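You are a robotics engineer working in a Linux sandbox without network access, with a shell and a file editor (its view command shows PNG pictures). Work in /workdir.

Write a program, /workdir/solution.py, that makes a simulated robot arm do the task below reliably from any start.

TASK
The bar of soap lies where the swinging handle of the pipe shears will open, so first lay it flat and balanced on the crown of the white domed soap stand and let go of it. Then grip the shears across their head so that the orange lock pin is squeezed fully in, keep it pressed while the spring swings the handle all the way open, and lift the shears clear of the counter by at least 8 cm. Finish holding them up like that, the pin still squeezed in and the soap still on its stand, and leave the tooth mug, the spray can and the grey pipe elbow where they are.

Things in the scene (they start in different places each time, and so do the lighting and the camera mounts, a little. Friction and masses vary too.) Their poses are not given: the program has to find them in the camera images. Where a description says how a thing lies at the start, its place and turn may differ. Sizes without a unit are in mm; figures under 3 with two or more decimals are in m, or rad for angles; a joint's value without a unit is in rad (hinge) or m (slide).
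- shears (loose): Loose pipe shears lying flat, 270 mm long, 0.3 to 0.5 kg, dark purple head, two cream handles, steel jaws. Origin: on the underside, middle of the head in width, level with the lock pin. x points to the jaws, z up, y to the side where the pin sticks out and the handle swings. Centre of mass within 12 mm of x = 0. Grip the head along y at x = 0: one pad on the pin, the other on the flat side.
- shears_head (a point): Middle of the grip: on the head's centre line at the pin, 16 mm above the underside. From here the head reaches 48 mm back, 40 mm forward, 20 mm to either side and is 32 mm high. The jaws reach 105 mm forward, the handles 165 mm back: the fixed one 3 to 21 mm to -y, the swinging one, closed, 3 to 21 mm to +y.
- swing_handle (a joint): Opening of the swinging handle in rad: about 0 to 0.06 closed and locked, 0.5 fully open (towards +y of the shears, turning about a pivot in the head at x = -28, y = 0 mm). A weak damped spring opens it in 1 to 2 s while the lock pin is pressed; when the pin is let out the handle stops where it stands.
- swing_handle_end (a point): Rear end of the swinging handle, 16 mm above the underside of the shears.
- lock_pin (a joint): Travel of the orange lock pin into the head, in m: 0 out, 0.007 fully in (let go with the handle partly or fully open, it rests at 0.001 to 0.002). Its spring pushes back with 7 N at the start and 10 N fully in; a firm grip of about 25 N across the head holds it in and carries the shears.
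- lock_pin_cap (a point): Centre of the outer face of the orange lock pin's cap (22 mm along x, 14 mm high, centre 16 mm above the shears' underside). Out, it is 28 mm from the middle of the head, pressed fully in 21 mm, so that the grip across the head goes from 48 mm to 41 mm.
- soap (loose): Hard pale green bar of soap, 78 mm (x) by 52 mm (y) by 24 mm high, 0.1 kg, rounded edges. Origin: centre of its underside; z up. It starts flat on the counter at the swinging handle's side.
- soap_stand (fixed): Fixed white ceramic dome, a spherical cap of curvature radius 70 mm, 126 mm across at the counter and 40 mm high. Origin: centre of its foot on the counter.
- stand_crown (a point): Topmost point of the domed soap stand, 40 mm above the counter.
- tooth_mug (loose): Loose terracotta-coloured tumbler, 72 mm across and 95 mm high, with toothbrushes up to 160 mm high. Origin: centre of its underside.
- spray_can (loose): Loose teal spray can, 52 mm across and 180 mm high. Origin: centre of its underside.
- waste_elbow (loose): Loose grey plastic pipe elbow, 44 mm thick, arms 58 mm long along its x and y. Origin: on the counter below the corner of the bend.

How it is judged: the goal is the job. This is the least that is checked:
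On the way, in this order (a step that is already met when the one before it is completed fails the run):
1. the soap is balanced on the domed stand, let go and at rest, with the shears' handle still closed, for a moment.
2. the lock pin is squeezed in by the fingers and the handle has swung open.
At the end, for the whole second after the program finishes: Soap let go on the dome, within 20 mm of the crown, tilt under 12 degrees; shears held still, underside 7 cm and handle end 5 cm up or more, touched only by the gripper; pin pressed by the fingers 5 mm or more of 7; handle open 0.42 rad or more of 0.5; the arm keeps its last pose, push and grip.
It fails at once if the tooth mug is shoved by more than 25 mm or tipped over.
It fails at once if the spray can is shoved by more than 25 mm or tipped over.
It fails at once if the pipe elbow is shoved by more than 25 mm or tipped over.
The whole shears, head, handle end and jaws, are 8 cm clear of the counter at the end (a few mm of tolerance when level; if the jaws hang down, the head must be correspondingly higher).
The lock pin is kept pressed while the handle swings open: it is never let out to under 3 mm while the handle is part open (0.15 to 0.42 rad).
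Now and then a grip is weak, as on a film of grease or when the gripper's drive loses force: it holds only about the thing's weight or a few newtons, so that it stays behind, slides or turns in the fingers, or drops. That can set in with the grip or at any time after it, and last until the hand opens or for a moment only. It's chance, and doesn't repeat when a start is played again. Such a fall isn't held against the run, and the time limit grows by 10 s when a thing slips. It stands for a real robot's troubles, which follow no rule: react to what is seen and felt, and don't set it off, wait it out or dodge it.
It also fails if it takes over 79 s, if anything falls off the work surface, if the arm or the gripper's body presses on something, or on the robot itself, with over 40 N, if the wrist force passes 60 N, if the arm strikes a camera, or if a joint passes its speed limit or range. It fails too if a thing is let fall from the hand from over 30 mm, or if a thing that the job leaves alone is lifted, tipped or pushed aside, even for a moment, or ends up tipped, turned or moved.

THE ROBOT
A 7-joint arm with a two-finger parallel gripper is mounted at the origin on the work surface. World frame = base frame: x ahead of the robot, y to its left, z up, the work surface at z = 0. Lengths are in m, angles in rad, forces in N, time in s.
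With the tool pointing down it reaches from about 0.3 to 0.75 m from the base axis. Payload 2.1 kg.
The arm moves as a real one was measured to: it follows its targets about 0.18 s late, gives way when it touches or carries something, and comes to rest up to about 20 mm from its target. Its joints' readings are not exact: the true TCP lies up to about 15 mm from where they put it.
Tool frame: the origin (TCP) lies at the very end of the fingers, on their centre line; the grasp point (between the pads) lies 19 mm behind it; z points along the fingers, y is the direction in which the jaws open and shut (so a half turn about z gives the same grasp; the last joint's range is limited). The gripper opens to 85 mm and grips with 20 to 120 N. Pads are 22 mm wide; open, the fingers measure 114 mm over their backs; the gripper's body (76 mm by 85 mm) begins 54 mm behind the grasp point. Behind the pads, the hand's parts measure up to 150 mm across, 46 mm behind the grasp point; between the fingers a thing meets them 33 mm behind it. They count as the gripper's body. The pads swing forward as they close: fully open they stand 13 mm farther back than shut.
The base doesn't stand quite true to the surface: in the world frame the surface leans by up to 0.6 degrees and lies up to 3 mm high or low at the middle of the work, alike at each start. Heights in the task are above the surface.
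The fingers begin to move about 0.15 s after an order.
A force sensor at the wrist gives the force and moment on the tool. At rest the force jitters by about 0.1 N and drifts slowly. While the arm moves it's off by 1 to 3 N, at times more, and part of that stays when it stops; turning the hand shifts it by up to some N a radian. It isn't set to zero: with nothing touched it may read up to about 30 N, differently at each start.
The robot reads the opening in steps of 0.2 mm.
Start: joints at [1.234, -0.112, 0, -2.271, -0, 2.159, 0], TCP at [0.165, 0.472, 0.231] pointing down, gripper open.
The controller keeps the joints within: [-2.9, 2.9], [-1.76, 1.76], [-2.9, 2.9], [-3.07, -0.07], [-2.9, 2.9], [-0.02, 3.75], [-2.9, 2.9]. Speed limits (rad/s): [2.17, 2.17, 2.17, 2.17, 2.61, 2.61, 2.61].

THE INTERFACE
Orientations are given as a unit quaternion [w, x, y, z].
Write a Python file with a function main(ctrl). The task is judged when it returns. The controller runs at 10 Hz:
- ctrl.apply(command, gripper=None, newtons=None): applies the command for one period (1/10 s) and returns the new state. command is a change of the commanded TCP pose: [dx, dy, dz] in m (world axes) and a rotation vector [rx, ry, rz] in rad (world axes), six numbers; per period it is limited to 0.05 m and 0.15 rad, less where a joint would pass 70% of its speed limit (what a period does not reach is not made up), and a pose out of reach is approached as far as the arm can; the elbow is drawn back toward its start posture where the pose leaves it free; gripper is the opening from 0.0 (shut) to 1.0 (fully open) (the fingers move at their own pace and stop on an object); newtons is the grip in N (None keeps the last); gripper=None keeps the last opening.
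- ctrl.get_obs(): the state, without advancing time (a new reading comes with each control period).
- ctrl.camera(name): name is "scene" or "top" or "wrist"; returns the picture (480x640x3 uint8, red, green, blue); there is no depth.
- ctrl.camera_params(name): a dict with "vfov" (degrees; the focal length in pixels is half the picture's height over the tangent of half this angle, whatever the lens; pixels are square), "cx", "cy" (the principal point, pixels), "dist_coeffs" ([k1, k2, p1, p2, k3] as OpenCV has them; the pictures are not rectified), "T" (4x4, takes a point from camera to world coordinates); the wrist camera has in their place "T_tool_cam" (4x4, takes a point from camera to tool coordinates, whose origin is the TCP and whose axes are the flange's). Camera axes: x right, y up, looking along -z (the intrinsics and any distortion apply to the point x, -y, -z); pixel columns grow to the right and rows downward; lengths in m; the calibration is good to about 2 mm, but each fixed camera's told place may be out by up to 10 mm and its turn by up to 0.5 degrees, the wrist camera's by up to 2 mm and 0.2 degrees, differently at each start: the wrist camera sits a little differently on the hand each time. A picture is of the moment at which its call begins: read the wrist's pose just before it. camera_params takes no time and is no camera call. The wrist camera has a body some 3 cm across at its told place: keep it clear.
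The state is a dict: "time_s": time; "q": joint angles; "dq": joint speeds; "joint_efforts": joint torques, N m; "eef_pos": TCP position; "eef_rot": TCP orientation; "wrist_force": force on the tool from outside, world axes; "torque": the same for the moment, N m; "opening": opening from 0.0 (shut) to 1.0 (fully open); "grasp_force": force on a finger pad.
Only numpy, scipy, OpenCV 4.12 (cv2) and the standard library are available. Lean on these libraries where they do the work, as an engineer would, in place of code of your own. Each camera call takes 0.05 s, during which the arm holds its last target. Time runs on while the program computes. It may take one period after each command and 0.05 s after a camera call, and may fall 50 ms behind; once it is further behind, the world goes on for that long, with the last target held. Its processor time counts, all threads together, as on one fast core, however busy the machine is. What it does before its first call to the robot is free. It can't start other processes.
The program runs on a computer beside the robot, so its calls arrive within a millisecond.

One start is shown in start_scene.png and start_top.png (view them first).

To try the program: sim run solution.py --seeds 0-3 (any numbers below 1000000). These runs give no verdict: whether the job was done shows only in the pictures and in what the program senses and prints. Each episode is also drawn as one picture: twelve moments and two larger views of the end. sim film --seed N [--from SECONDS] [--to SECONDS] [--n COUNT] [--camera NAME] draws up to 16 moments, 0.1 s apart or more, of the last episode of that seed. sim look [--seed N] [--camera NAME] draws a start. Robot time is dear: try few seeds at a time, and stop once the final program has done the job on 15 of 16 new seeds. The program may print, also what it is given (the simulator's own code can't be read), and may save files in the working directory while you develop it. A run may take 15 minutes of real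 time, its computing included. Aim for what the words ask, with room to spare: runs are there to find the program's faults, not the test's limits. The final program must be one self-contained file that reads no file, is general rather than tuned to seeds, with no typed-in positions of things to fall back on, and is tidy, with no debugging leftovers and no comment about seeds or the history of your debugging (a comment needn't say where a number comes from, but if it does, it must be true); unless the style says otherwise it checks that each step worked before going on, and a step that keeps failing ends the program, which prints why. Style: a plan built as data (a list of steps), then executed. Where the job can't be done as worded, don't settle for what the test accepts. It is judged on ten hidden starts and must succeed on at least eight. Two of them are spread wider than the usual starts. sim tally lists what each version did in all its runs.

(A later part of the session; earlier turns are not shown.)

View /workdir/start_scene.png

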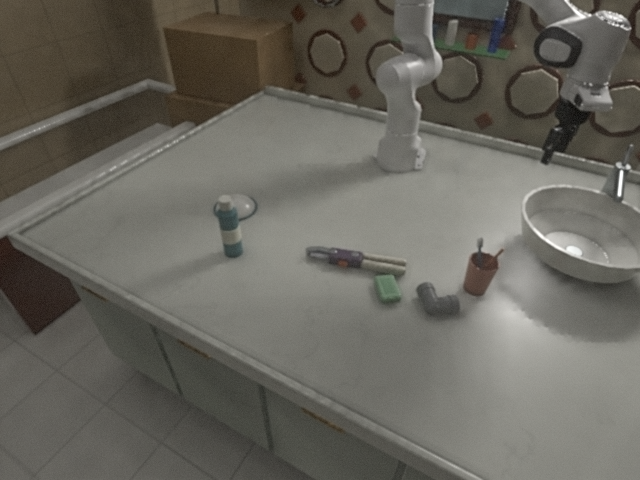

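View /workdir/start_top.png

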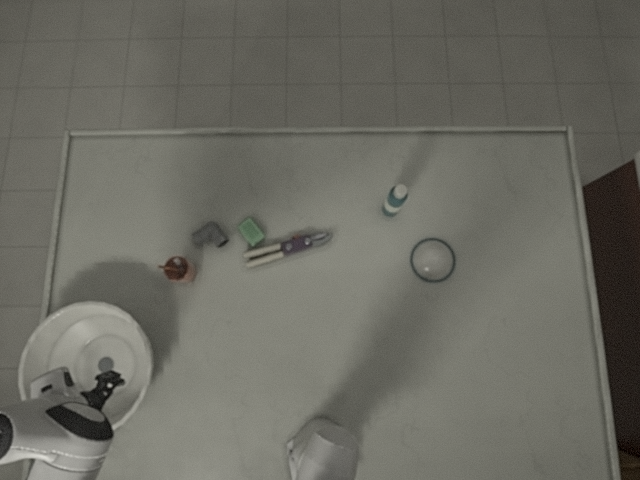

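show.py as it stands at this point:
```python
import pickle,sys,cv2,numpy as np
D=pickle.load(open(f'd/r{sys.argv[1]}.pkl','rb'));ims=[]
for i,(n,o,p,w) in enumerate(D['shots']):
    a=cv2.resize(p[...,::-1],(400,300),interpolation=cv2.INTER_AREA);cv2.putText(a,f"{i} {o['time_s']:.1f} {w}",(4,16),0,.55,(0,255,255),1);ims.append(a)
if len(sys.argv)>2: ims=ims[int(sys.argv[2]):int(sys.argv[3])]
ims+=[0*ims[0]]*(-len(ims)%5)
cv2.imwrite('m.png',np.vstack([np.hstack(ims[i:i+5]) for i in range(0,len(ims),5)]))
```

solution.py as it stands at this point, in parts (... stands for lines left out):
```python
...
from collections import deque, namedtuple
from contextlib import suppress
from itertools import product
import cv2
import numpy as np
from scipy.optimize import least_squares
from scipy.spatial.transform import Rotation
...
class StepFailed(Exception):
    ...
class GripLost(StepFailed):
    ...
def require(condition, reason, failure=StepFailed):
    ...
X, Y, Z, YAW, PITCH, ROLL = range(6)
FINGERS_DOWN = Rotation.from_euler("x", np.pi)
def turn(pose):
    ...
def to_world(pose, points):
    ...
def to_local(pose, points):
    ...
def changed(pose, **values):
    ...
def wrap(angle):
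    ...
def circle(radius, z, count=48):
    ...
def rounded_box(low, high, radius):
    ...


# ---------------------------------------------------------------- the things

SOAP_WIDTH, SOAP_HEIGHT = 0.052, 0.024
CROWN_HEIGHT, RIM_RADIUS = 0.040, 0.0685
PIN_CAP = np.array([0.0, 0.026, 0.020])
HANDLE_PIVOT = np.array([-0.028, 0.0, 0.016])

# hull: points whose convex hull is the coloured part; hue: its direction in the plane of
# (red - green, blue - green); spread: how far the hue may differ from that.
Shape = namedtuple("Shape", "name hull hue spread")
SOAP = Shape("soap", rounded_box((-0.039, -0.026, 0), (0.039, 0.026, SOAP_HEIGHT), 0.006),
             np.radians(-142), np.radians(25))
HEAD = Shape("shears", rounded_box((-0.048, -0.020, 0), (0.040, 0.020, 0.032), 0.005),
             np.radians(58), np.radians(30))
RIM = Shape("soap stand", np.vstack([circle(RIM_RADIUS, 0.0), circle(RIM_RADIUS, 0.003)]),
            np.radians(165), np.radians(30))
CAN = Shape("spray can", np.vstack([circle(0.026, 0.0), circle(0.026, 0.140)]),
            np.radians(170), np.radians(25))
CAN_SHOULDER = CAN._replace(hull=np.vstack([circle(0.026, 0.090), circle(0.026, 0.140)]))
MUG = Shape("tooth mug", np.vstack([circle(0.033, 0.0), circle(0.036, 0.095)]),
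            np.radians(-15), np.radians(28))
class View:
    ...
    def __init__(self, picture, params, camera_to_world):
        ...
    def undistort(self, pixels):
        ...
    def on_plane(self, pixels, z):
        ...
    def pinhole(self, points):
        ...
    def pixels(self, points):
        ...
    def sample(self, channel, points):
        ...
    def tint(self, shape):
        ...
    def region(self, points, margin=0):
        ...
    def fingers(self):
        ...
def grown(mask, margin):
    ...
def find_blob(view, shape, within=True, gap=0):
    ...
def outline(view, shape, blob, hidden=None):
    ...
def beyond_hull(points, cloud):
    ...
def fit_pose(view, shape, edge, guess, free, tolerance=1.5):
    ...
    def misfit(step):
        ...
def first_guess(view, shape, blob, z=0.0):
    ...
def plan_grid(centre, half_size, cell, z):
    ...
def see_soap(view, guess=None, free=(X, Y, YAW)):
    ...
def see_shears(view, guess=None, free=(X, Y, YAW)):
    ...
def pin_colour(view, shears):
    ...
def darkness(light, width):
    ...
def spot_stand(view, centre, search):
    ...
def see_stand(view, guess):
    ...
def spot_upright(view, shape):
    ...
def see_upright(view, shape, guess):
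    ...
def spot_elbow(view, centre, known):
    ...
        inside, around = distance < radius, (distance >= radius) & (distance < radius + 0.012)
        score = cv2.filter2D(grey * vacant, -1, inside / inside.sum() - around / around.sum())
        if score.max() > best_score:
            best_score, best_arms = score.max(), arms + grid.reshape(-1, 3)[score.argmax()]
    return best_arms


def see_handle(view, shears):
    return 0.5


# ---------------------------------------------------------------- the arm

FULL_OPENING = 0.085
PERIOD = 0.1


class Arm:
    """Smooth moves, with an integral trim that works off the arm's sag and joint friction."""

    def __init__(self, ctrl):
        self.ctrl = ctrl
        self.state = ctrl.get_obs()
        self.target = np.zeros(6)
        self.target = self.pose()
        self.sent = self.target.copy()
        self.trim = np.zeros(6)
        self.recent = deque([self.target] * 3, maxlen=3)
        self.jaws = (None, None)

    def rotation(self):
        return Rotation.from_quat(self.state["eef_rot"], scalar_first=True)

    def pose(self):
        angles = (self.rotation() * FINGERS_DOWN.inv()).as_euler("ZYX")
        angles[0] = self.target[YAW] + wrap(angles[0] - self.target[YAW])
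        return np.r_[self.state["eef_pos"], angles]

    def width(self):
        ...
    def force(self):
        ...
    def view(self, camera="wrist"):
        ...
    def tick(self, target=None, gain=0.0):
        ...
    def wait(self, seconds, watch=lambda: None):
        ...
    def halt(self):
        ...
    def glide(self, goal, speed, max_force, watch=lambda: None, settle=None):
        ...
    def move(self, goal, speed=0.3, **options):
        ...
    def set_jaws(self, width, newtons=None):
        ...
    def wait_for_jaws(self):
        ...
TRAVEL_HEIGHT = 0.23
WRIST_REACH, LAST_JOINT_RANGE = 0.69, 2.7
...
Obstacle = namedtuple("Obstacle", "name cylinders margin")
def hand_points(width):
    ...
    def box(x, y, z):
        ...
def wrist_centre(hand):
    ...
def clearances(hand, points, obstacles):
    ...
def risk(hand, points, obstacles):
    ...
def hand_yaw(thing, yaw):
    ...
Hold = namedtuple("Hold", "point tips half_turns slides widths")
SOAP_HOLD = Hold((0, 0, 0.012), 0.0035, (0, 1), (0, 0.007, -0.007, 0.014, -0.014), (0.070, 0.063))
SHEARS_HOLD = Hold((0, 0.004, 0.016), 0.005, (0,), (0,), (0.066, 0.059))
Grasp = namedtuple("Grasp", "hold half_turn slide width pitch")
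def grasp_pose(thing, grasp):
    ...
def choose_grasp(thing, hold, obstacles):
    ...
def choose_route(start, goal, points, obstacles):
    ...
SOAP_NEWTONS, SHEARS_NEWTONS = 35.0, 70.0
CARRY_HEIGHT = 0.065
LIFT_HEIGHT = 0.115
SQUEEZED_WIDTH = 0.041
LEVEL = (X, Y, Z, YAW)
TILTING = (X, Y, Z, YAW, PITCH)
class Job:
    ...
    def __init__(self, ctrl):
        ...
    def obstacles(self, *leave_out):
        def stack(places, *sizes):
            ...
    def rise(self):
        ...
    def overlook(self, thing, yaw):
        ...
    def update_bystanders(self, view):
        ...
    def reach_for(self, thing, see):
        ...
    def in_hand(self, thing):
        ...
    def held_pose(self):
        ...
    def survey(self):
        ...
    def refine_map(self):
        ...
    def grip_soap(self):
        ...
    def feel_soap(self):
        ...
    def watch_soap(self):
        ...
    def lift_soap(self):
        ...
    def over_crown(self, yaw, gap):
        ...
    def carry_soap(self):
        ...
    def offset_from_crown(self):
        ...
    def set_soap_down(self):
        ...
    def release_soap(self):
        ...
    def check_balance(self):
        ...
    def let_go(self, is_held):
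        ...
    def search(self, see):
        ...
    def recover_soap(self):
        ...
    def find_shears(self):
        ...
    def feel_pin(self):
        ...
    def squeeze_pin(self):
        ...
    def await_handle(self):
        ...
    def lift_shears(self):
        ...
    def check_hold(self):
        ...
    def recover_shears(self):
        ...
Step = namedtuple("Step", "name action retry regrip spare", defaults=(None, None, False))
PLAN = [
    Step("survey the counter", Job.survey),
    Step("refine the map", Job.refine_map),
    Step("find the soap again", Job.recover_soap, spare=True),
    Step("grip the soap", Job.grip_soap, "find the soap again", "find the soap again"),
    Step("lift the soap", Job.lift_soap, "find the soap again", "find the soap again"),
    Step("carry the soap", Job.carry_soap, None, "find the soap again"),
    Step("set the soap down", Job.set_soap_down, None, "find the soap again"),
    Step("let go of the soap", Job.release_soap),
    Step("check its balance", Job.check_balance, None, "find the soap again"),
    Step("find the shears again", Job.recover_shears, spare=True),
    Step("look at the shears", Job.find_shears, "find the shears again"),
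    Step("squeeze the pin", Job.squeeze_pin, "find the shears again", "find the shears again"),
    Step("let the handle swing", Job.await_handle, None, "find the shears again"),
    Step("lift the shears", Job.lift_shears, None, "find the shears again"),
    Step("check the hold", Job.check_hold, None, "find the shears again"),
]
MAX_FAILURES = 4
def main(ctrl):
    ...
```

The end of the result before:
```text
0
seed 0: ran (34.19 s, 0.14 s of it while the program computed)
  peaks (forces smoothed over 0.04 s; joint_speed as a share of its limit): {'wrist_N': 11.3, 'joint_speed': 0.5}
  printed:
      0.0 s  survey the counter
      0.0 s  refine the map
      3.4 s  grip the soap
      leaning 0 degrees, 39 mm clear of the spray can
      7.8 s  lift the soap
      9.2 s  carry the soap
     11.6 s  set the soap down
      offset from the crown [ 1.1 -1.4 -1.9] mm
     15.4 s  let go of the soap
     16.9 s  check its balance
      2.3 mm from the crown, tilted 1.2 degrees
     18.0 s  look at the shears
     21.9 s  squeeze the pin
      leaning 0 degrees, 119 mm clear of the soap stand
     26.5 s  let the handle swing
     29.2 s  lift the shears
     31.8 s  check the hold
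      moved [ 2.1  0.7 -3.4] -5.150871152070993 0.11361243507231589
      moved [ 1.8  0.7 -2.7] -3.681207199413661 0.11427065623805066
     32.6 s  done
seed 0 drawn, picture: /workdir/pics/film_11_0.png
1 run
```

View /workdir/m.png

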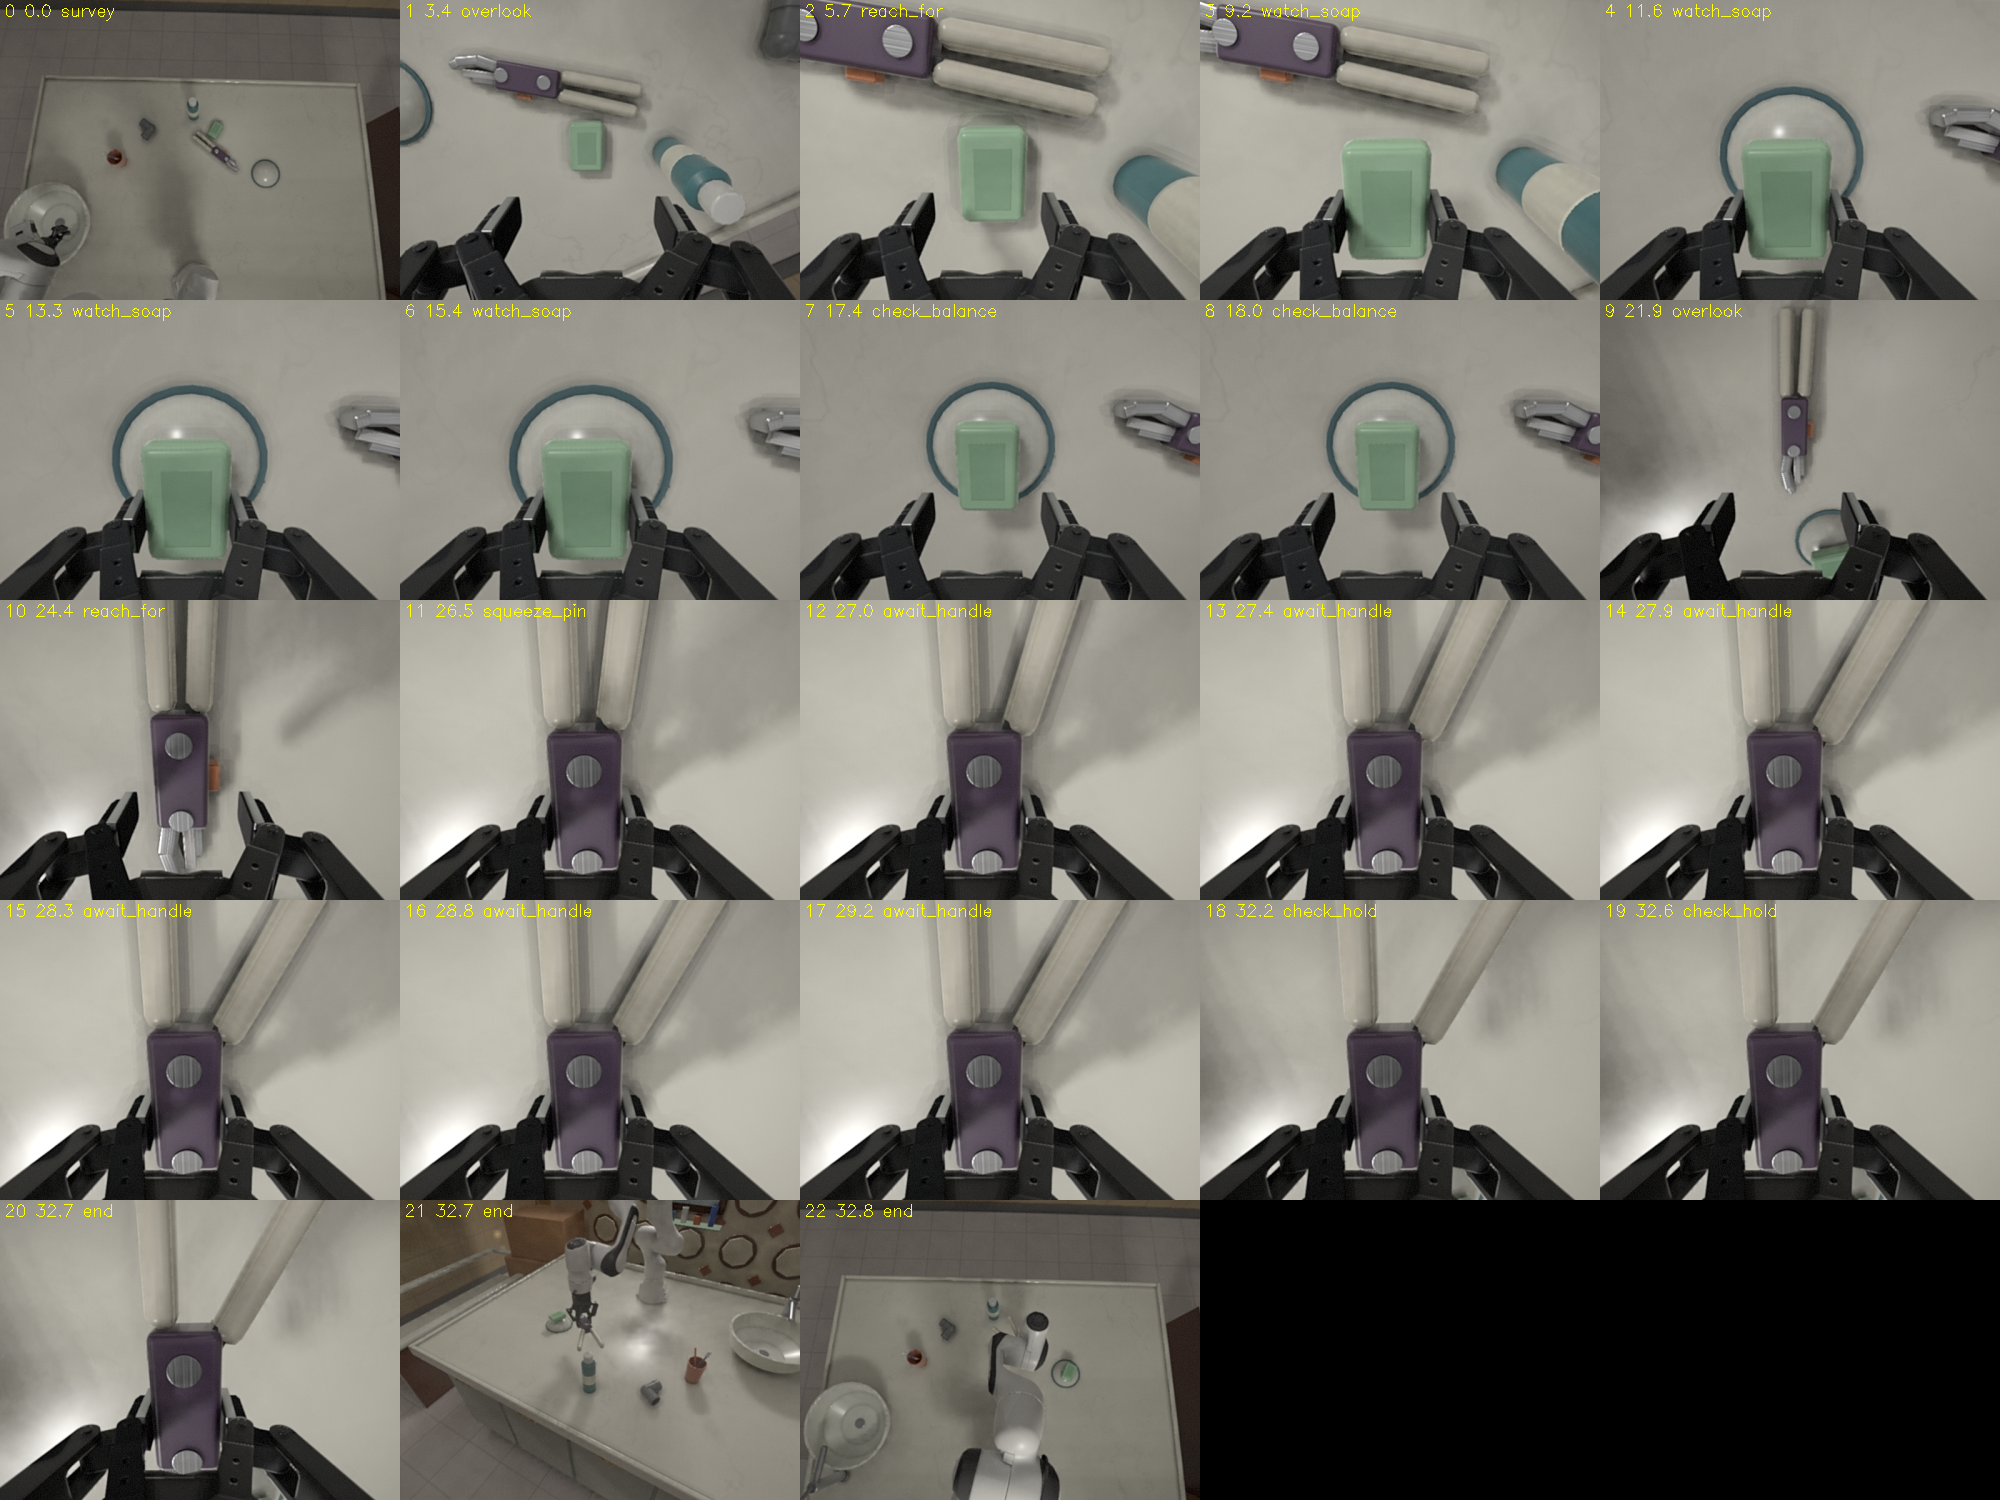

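```bash
cd /workdir; cat > log.py <<'E'
import pickle,sys,numpy as np
from solution import *
np.set_printoptions(precision=1,suppress=True,linewidth=200)
D=pickle.load(open(f'd/r{sys.argv[1]}.pkl','rb'));a,b=map(float,sys.argv[2:4])
for t,c,o in D['log']:
    if a<=o['time_s']<=b:
        e=(Rotation.from_quat(o['eef_rot'],scalar_first=True)*FINGERS_DOWN.inv()).as_euler('ZYX')
        print('%.1f'%o['time_s'],t[:3]*1e3,(o['eef_pos']-t[:3])*1e3,np.degrees(wrap(e-t[3:])),o['wrist_force'],'w %.1f f %.1f'%(o['opening']*85,o['grasp_force']))
E
python3 log.py 0 5 8.4; echo; python3 log.py 0 12.5 16.3; echo;  python3 log.py 0 24.2 27; python3 log.py 0 31 33
python3 - <<'E'
s=open('part2.py').read()
s=s.replace('''def see_handle(view, shears):
    return 0.5
''','''def see_handle(view, shears):
    """The swinging handle's opening: the angle at which its long edges line up best."""
    along, across = np.meshgrid(np.linspace(-0.075, -0.032, 30), np.linspace(-0.001, 0.025, 40))
    strip = np.stack([along, across, np.zeros_like(along)], axis=-1).reshape(-1, 3)
    angles, sharpness = np.arange(-0.05, 0.7, 0.01), []
    for angle in angles:
        points = to_world(shears, Rotation.from_euler("z", -angle).apply(strip) + HANDLE_PIVOT)
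        points = points.reshape(*along.shape, 3)
        profiles = [weight * view.sample(channel, points).mean(axis=1)
                    for weight, channel in ((1, view.light), (4, view.blue), (4, view.red))]
        sharpness.append(np.linalg.norm(np.diff(profiles), axis=0).sum())
    return angles[np.argmax(sharpness)]


def rivet_shift(before, after, spots):
    """How far, in pixels, the head's rivets have moved between two wrist pictures."""
    size, search = 26, 20
    old, new = (np.pad(np.minimum(view.tint(HEAD), 0.05), 80) for view in (before, after))
    shifts = []
    for column, row in np.round(spots).astype(int).clip(0, (639, 479)) + 80:
        patch = old[row - size:row + size, column - size:column + size]
        reach = size + search
        window = new[row - reach:row + reach, column - reach:column + reach]
        _, likeness, _, best = cv2.minMaxLoc(cv2.matchTemplate(window, patch, cv2.TM_CCOEFF_NORMED))
        shifts.append(np.hypot(*np.subtract(best, search)) if likeness > 0.5 else np.inf)
    return max(shifts)
''')
open('part2.py','w').write(s)
s=open('part1.py').read()
s=s.replace("HANDLE_PIVOT = np.array([-0.028, 0.0, 0.016])","HANDLE_PIVOT = np.array([-0.028, 0.0, 0.020])\nRIVETS = np.array([[-0.028, 0.0, 0.032], [0.032, 0.0, 0.032]])")
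open('part1.py','w').write(s)
E
cat part1.py part2.py > solution.py
cat > rep.py <<'E'
import pickle,sys,numpy as np
from solution import *
np.set_printoptions(precision=1,suppress=True,linewidth=200)
def load(s): return pickle.load(open(f'd/r{s}.pkl','rb'))
def mk(D,i):
    n,o,pic,w=D['shots'][i];P=D['P'][n]
    if n!='wrist': return View(pic,P,P['T'])
    T=np.eye(4);T[:3,:3]=Rotation.from_quat(o['eef_rot'],scalar_first=True).as_matrix();T[:3,3]=o['eef_pos']
    return View(pic,P,T@P['T_tool_cam'])
E
python3 - <<'E'
from rep import *
D=load(0);v0=None
for i in range(9,21):
    v=mk(D,i);sh=see_shears(v,None if i<11 else sh+[0,0,.11*(i==18),0,0,0],LEVEL)
    if i==11: v0=v;sp=v.pixels(to_world(sh,RIVETS));print(sp)
    print(i,sh[:3]*1e3,'%.2f'%see_handle(v,sh),v0 and rivet_shift(v0,v,sp))
E
```

View /workdir/pics/film_11_0.png

```text
5.1 [684.8 -92.8  70.2] [ 2.   0.7 25.2] [-0.5  0.5 -0.5] [  7.5   1.6 -14.3] w 69.9 f 0.0
5.2 [684.8 -92.8  60.3] [ 1.3  0.6 20.8] [-0.5  0.4 -0.5] [  7.4   0.6 -14. ] w 69.9 f 0.0
5.3 [684.8 -92.8  53.9] [ 0.8  0.5 15.4] [-0.4  0.4 -0.5] [  8.    1.3 -13.9] w 69.9 f 0.0
5.4 [684.8 -92.8  51.6] [0.5 0.4 8.6] [-0.3  0.4 -0.4] [  7.5   2.1 -13.5] w 69.9 f 0.0
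5.5 [684.8 -92.8  51.6] [0.4 0.3 3.2] [-0.3  0.3 -0.4] [  7.4   1.5 -13.6] w 69.9 f 0.0
5.6 [684.8 -92.8  51.6] [0.6 0.2 1.3] [-0.2  0.3 -0.3] [  7.3   1.8 -13.3] w 69.9 f 0.0
5.7 [684.8 -92.8  51.6] [ 1.5 -0.   1.2] [-0.2  0.1 -0.2] [  7.8   1.8 -12.7] w 69.9 f 0.0
5.8 [684.8 -92.8  51. ] [ 2.5 -0.6  1.8] [-0.1 -0.1 -0. ] [  7.6   1.8 -13.1] w 69.9 f 0.0
5.9 [684.8 -92.6  49.3] [ 2.5 -0.9  3.1] [-0.1 -0.1  0.1] [  7.8   2.  -12.9] w 69.9 f 0.0
6.0 [684.8 -92.4  46.6] [ 2.1 -1.   4.6] [-0.  -0.1  0.1] [  7.7   1.9 -12.8] w 69.9 f 0.0
6.1 [684.9 -92.1  43.2] [ 1.1 -0.9  6.3] [ 0.1 -0.1  0.1] [  7.3   1.7 -13. ] w 69.9 f 0.0
6.2 [684.9 -91.8  39.2] [-0.2 -0.6  8.1] [ 0.2 -0.1  0.1] [  7.2   1.5 -12.8] w 69.9 f 0.0
6.3 [685.  -91.4  34.9] [-1.6 -0.4  9.9] [ 0.3 -0.   0.1] [  7.3   1.6 -12.6] w 69.9 f 0.0
6.4 [685.  -91.   30.4] [-2.6 -0.1 11.3] [0.4 0.  0.1] [  7.1   1.7 -12.9] w 69.9 f 0.0
6.5 [685.1 -90.6  25.9] [-3.  -0.1 11.6] [0.5 0.  0.1] [  7.    1.3 -12.6] w 69.9 f 0.0
6.6 [685.1 -90.3  21.6] [-3.3 -0.1 10.8] [0.6 0.1 0.1] [  7.4   1.9 -12.8] w 69.9 f 0.0
6.7 [685.2 -89.9  17.6] [-3.6 -0.2  9. ] [0.6 0.1 0.1] [  7.5   1.5 -12.7] w 69.9 f 0.0
6.8 [685.2 -89.6  14.2] [-4.1 -0.3  6.8] [0.7 0.1 0. ] [  7.6   1.6 -12.8] w 69.9 f 0.0
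6.9 [685.3 -89.4  11.5] [-4.5 -0.3  4.6] [ 0.6  0.1 -0. ] [  7.6   1.9 -12.6] w 69.9 f 0.0
7.0 [685.3 -89.3   9.8] [-4.8 -0.1  2.6] [ 0.4  0.1 -0.1] [  7.9   1.1 -13.2] w 69.9 f 0.0
7.1 [685.3 -89.2   9.2] [-4.8  0.2  0.8] [ 0.2  0.1 -0.1] [  7.1   2.  -12.9] w 69.9 f 0.0
7.2 [685.3 -89.2   9.2] [-3.9  0.5  0. ] [ 0.1  0.1 -0.1] [  7.5   2.3 -13.2] w 69.9 f 0.0
7.3 [685.3 -89.2   9.2] [-2.2  0.4  0.4] [ 0. -0. -0.] [  7.5   1.6 -13.3] w 69.9 f 0.0
7.4 [685.3 -89.2   9.2] [-0.1  0.3  1.2] [-0.1 -0.2  0. ] [  7.5   1.9 -12.9] w 69.9 f 0.0
7.5 [685.3 -89.2   9.2] [ 1.6 -0.   1.7] [-0.1 -0.4  0.1] [  7.7   2.  -12.9] w 69.9 f 0.0
7.6 [685.3 -89.2   9.2] [ 2.5 -0.3  1.8] [-0.1 -0.4  0.1] [  7.7   1.8 -13. ] w 64.2 f 0.0
7.7 [685.3 -89.2   9.2] [ 3.  -0.5  1.8] [-0.1 -0.5  0.1] [  5.7   2.3 -13.2] w 51.0 f 38.8
7.8 [685.3 -89.2   9.2] [ 4.  -0.6  2.3] [-0.1 -0.6  0.2] [  7.4   2.  -13.6] w 51.0 f 38.6
7.9 [685.3 -89.2  10.5] [ 3.9 -0.5  0.5] [-0.1 -0.5  0.2] [  7.8   2.2 -10.2] w 51.0 f 39.3
8.0 [685.3 -89.2  14. ] [ 3.9 -0.5 -3. ] [-0.1 -0.5  0.2] [  7.3   1.7 -12. ] w 51.0 f 39.0
8.1 [685.3 -89.2  19.4] [ 4.  -0.5 -8.4] [-0.1 -0.5  0.2] [  7.5   1.8 -13. ] w 51.0 f 38.9
8.2 [685.3 -89.2  26.2] [  4.2  -0.6 -15. ] [-0.1 -0.6  0.2] [  7.6   1.8 -13.8] w 51.0 f 38.7
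8.3 [685.3 -89.2  33.8] [  4.6  -0.7 -21.6] [-0.  -0.6  0.2] [  7.7   1.  -14.2] w 51.0 f 38.7

12.5 [ 478.3 -330.2   59.9] [-2.2  0.8  3.7] [ 0.  -0.1  0.1] [  7.6   2.9 -13.7] w 51.0 f 38.7
12.6 [ 478.3 -330.2   59.9] [-2.2  1.4  0.7] [ 0.1 -0.1  0.1] [  7.3   2.4 -13.6] w 51.0 f 38.7
12.7 [ 478.3 -330.2   59.9] [-2.1  2.  -1.4] [ 0.1 -0.   0.2] [  7.4   2.1 -13.9] w 51.0 f 38.7
12.8 [ 478.3 -330.2   59.9] [-2.1  2.3 -2.4] [0.2 0.  0.2] [  7.7   2.2 -13.8] w 51.0 f 38.7
12.9 [ 478.3 -330.2   59.9] [-2.   2.5 -2.6] [0.2 0.  0.2] [  7.6   2.2 -13.8] w 51.0 f 38.7
13.0 [ 478.3 -330.2   59.9] [-1.8  2.4 -2.5] [ 0.2 -0.   0.2] [  7.7   2.1 -13.8] w 51.0 f 38.7
13.1 [ 478.3 -330.2   59.9] [-1.2  1.8 -1.9] [ 0.1 -0.1  0.2] [  7.5   2.1 -13.6] w 51.0 f 38.7
13.2 [ 478.3 -330.2   59.9] [-0.3  1.  -1. ] [ 0.1 -0.2  0.2] [  7.7   2.2 -14.1] w 51.0 f 38.7
13.3 [ 478.3 -330.2   59.9] [ 0.7  0.2 -0.1] [ 0.1 -0.4  0.2] [  7.4   2.1 -14. ] w 51.0 f 38.7
13.5 [ 478.3 -330.2   59.7] [ 1.8 -0.7  1. ] [ 0.1 -0.5  0.2] [  7.2   2.4 -13.9] w 51.0 f 38.7
13.6 [ 478.3 -330.2   59.3] [ 2.  -0.8  1.6] [ 0.1 -0.5  0.2] [  7.5   2.3 -13.8] w 51.0 f 38.7
13.7 [ 478.3 -330.2   58.7] [ 2.  -0.7  2.1] [ 0.1 -0.5  0.2] [  7.7   2.3 -13.8] w 51.0 f 38.7
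13.8 [ 478.3 -330.2   57.9] [ 1.9 -0.5  2.5] [ 0.1 -0.5  0.2] [  7.6   2.3 -13.6] w 51.0 f 38.7
13.9 [ 478.4 -330.1   57. ] [ 1.6 -0.2  2.6] [ 0.1 -0.4  0.2] [  7.5   2.1 -14. ] w 51.0 f 38.7
14.0 [ 478.4 -330.1   55.9] [1.2 0.1 2.4] [ 0.1 -0.3  0.2] [  7.3   2.2 -13.2] w 51.0 f 38.7
14.1 [ 478.4 -330.1   54.6] [0.6 0.5 2.2] [ 0.1 -0.2  0.3] [  7.5   2.3 -13.4] w 51.0 f 38.7
14.2 [ 478.4 -330.1   53.4] [0.  0.8 2.1] [ 0.1 -0.   0.3] [  7.6   2.2 -13.7] w 51.0 f 38.7
14.3 [ 478.4 -330.    52.1] [-0.5  1.1  2.1] [0.1 0.1 0.3] [  7.5   2.1 -13.9] w 51.0 f 38.7
14.4 [ 478.4 -330.    50.7] [-0.9  1.3  2.2] [0.1 0.2 0.3] [  7.6   1.8 -14. ] w 51.0 f 38.7
14.5 [ 478.4 -330.    49.4] [-1.2  1.2  2.5] [0.2 0.3 0.3] [  7.6   2.1 -13.8] w 51.0 f 38.7
14.6 [ 478.5 -329.9   48.1] [-1.5  1.1  2.8] [0.3 0.4 0.2] [  7.9   2.2 -14.3] w 51.0 f 38.7
14.7 [ 478.5 -329.9   46.9] [-1.7  0.9  3. ] [0.3 0.5 0.2] [  7.5   2.3 -14.1] w 51.0 f 38.7
14.8 [ 478.5 -329.9   45.8] [-1.6  0.7  3.1] [0.4 0.5 0.2] [  7.2   2.7 -11.1] w 51.0 f 39.0
14.9 [ 478.5 -329.9   44.9] [-1.   0.2  4. ] [0.4 0.4 0.1] [  7.    2.2 -11.6] w 51.0 f 39.0
15.0 [ 478.5 -329.9   44. ] [-0.3 -0.3  4.9] [0.4 0.2 0. ] [  6.9   2.5 -11.8] w 51.0 f 39.0
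15.1 [ 478.5 -329.8   43.4] [ 0.3 -0.8  5.5] [ 0.3  0.  -0. ] [  6.6   2.9 -10.5] w 51.0 f 39.0
15.2 [ 478.8 -330.6   48.9] [ 0.5 -0.3  0. ] [-0.1 -0.1 -0. ] [  6.8   2.6 -10.6] w 51.0 f 39.1
15.3 [ 478.8 -330.6   48.9] [ 0.7 -0.4  0.1] [-0.1 -0.1 -0.1] [  7.6   2.2 -13.1] w 51.0 f 38.9
15.4 [ 478.8 -330.6   48.9] [ 0.7 -0.4  0.1] [-0.  -0.1 -0.1] [  7.4   2.  -13.2] w 51.0 f 38.9
15.5 [ 478.8 -330.6   48.9] [ 0.7 -0.5  0.1] [ 0.  -0.1 -0.1] [  7.4   2.1 -13.1] w 51.0 f 38.9
15.6 [ 478.8 -330.6   48.9] [ 0.6 -0.5  0.1] [ 0.  -0.1 -0.1] [  7.6   2.1 -12.8] w 57.0 f 0.0
15.7 [ 478.8 -330.6   48.9] [ 0.8 -0.7  0.3] [ 0.  -0.2 -0.1] [  7.8   2.2 -12.6] w 69.5 f 0.0
15.8 [ 478.8 -330.6   48.9] [ 1.  -0.8  0.4] [ 0.  -0.2 -0.1] [  7.7   2.3 -12.7] w 69.9 f 0.0
15.9 [ 478.8 -330.6   48.9] [ 1.  -0.9  0.5] [ 0.  -0.2 -0.1] [  7.8   2.3 -12.7] w 69.9 f 0.0
16.0 [ 478.8 -330.6   50.3] [ 1.  -0.9 -0.9] [ 0.1 -0.2 -0.1] [  7.6   2.1 -12.7] w 69.9 f 0.0
16.1 [ 478.8 -330.6   54.1] [ 1.2 -0.9 -4.6] [ 0.1 -0.2 -0.1] [  7.4   2.2 -12.9] w 69.9 f 0.0
16.2 [ 478.8 -330.6   59.7] [ 1.8 -1.3 -9.7] [ 0.1 -0.3 -0.1] [  7.5   2.3 -13.1] w 69.9 f 0.0

24.3 [ 554.2 -124.7   45. ] [-1.8  0.3  1.2] [ 0.  -0.1 -0. ] [  1.2  -0.5 -12.7] w 66.0 f 0.0
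24.4 [ 554.2 -124.7   45. ] [-1.2  0.3  1.4] [ 0.  -0.   0.1] [  0.8  -0.9 -12.8] w 66.0 f 0.0
24.5 [ 554.1 -124.6   44.3] [-0.7  0.1  2.2] [ 0.  -0.   0.2] [  0.8  -0.9 -12.7] w 66.0 f 0.0
24.6 [ 554.1 -124.4   42.5] [-0.7 -0.2  4.1] [ 0.  -0.   0.2] [  0.7  -0.5 -12.9] w 66.0 f 0.0
24.7 [ 554.1 -124.1   39.6] [-0.6 -0.6  6.6] [-0.  -0.   0.2] [  0.3  -0.8 -12.5] w 66.0 f 0.0
24.8 [ 554.  -123.8   36. ] [-0.6 -0.8  8.6] [-0.  -0.   0.2] [  0.8  -0.4 -12.7] w 66.0 f 0.0
24.9 [ 553.9 -123.4   31.9] [-0.6 -1.   9.6] [-0.  -0.1  0.2] [  0.8  -0.3 -12.7] w 66.0 f 0.0
25.0 [ 553.9 -123.    27.4] [-0.8 -1.   9.7] [-0.  -0.1  0.1] [  1.2  -0.6 -13.2] w 66.0 f 0.0
25.1 [ 553.8 -122.5   22.8] [-1.1 -0.9  9.1] [-0.  -0.1  0.1] [  0.9  -0.8 -12.8] w 66.0 f 0.0
25.2 [ 553.7 -122.1   18.3] [-1.5 -0.8  8.1] [-0.  -0.1  0. ] [  1.4  -1.7 -12.6] w 66.0 f 0.0
25.3 [ 553.7 -121.7   14.2] [-1.8 -0.7  7. ] [ 0.  -0.1 -0. ] [  0.3  -0.8 -13. ] w 66.0 f 0.0
25.4 [ 553.6 -121.3   10.6] [-1.8 -0.6  6. ] [ 0.  -0.1 -0. ] [  0.7  -0.4 -12.9] w 66.0 f 0.0
25.5 [ 553.6 -121.1    7.8] [-1.4 -0.6  5.1] [ 0.  -0.1 -0. ] [  0.8  -0.9 -12.8] w 66.0 f 0.0
25.6 [ 553.5 -120.9    5.9] [-0.8 -0.5  4.1] [ 0.1 -0.1 -0. ] [  0.7  -0.9 -12.9] w 66.0 f 0.0
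25.7 [ 553.5 -120.8    5.2] [-0.2 -0.6  2.6] [ 0.1 -0.1 -0. ] [  0.4  -0.5 -12.3] w 66.0 f 0.0
25.8 [ 553.5 -120.8    5.2] [ 0.3 -0.5  1.3] [ 0.1 -0.1 -0. ] [  1.   -0.9 -12.6] w 66.0 f 0.0
25.9 [ 553.5 -120.8    5.2] [ 0.7 -0.6  0.8] [ 0.1 -0.1  0. ] [  1.   -0.9 -12.7] w 66.0 f 0.0
26.0 [ 553.5 -120.8    5.2] [ 0.9 -0.7  0.9] [ 0.1 -0.1  0. ] [  1.   -0.8 -12.3] w 66.0 f 0.0
26.1 [ 553.5 -120.8    5.2] [ 1.  -0.7  0.9] [ 0.1 -0.1  0.1] [  0.7  -0.7 -12.8] w 66.0 f 0.0
26.2 [ 553.5 -120.8    5.2] [ 1.1 -0.7  0.9] [ 0.1 -0.1  0.1] [  0.9  -0.9 -12.8] w 60.3 f 0.0
26.3 [ 553.5 -120.8    5.2] [ 4.5 -2.9  2.9] [-0.   0.1  0.6] [-1.6 -0.6 -3.8] w 45.5 f 11.1
26.4 [ 553.5 -120.8    5.2] [ 7.  -3.6  5.2] [-0.   0.2  0.9] [  2.2  -1.6 -15.3] w 38.9 f 73.9
26.5 [ 553.5 -120.8    5.2] [ 6.8 -3.3  4.6] [0.  0.2 0.8] [  0.7  -0.8 -10.3] w 38.9 f 75.0
26.7 [ 553.5 -120.8    5.2] [ 6.7 -3.3  4.6] [0.  0.2 0.8] [ 0.1 -1.  -8.8] w 38.9 f 75.4
26.8 [ 553.5 -120.8    5.2] [ 6.7 -3.3  4.6] [0.  0.2 0.9] [ 0.5 -1.3 -8.8] w 38.9 f 75.4
26.9 [ 553.5 -120.8    5.2] [ 6.8 -3.3  4.6] [0.  0.2 0.9] [ 0.1 -1.1 -8.7] w 38.9 f 75.4
27.0 [ 553.5 -120.8    5.2] [ 6.8 -3.3  4.6] [0.  0.1 0.9] [ 0.1 -1.2 -8.8] w 38.9 f 75.4
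31.1 [ 553.5 -120.8  120.6] [-2.9  0.7 -9.2] [-0.5 -0.1  0.1] [  0.9  -0.8 -17.1] w 38.9 f 73.8
31.2 [ 553.5 -120.8  123. ] [-3.5  0.8 -9.7] [-0.5 -0.1  0.1] [  0.9  -0.6 -17.2] w 38.9 f 73.8
31.3 [ 553.5 -120.8  123.9] [-4.   0.9 -8.7] [-0.5 -0.1  0. ] [  1.   -0.2 -17.5] w 38.9 f 73.8
31.4 [ 553.5 -120.8  123.9] [-4.3  1.1 -6.9] [-0.5 -0.1 -0. ] [  0.9  -0.5 -17.2] w 38.9 f 73.8
31.5 [ 553.5 -120.8  123.9] [-4.4  1.1 -5.3] [-0.4 -0.1  0. ] [  0.6  -0.6 -16.8] w 38.9 f 73.8
31.6 [ 553.5 -120.8  123.9] [-4.2  1.1 -3.8] [-0.3 -0.1 -0. ] [  0.5  -0.6 -17.4] w 38.9 f 73.8
31.7 [ 553.5 -120.8  123.9] [-3.3  1.1 -2. ] [-0.2 -0.  -0. ] [  0.9  -0.4 -17.2] w 38.9 f 73.8
31.8 [ 553.5 -120.8  123.9] [-2.   0.9 -0.2] [-0. -0.  0.] [  1.2  -0.4 -17.3] w 38.9 f 73.7
31.9 [ 553.5 -120.8  123.9] [-0.7  0.6  1.5] [0.1 0.  0. ] [  1.   -0.5 -17.3] w 38.9 f 73.7
32.0 [ 553.5 -120.8  123.9] [0.2 0.5 2.6] [0.1 0.1 0.1] [  1.1  -0.6 -17. ] w 38.9 f 73.7
32.1 [ 553.5 -120.8  123.9] [0.4 0.4 3. ] [0.1 0.1 0.1] [  1.1  -0.5 -17.3] w 38.9 f 73.7
32.2 [ 553.5 -120.8  123.9] [0.4 0.5 2.9] [0.1 0.1 0.1] [  1.1  -0.8 -17.1] w 38.9 f 73.7
32.3 [ 553.5 -120.8  123.9] [0.3 0.5 2.9] [0.1 0.1 0.1] [  0.9  -0.6 -17.1] w 38.9 f 73.7
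32.4 [ 553.5 -120.8  123.9] [0.3 0.5 2.9] [0.1 0.1 0.1] [  1.1  -0.7 -17.3] w 38.9 f 73.7
32.5 [ 553.5 -120.8  123.9] [0.3 0.5 2.9] [0.1 0.1 0.1] [  1.1  -0.7 -17.4] w 38.9 f 73.7
32.6 [ 553.5 -120.8  123.9] [0.3 0.5 2.9] [0.1 0.1 0.1] [  1.1  -0.8 -17.3] w 38.9 f 73.7
9 [ 551.  -122.2    1. ] 0.06 None
10 [ 550.4 -118.4    3.2] 0.04 None
[[295.9 281. ]
 [300.6 421.6]]
11 [ 559.7 -124.8    4.4] 0.13 0.0
12 [ 559.9 -124.5    4.7] 0.29 0.0
13 [ 560.2 -124.2    5. ] 0.43 0.0
14 [ 559.6 -124.7    4.5] 0.50 0.0
15 [ 559.8 -124.5    4.9] 0.50 0.0
16 [ 559.9 -124.5    5. ] 0.51 0.0
17 [ 559.8 -124.9    4.4] 0.50 0.0
18 [ 554.  -121.   121.5] 0.52 0.0
19 [ 553.7 -121.   121.4] 0.52 0.0
20 [ 553.7 -121.2  121.2] 0.52 0.0
```

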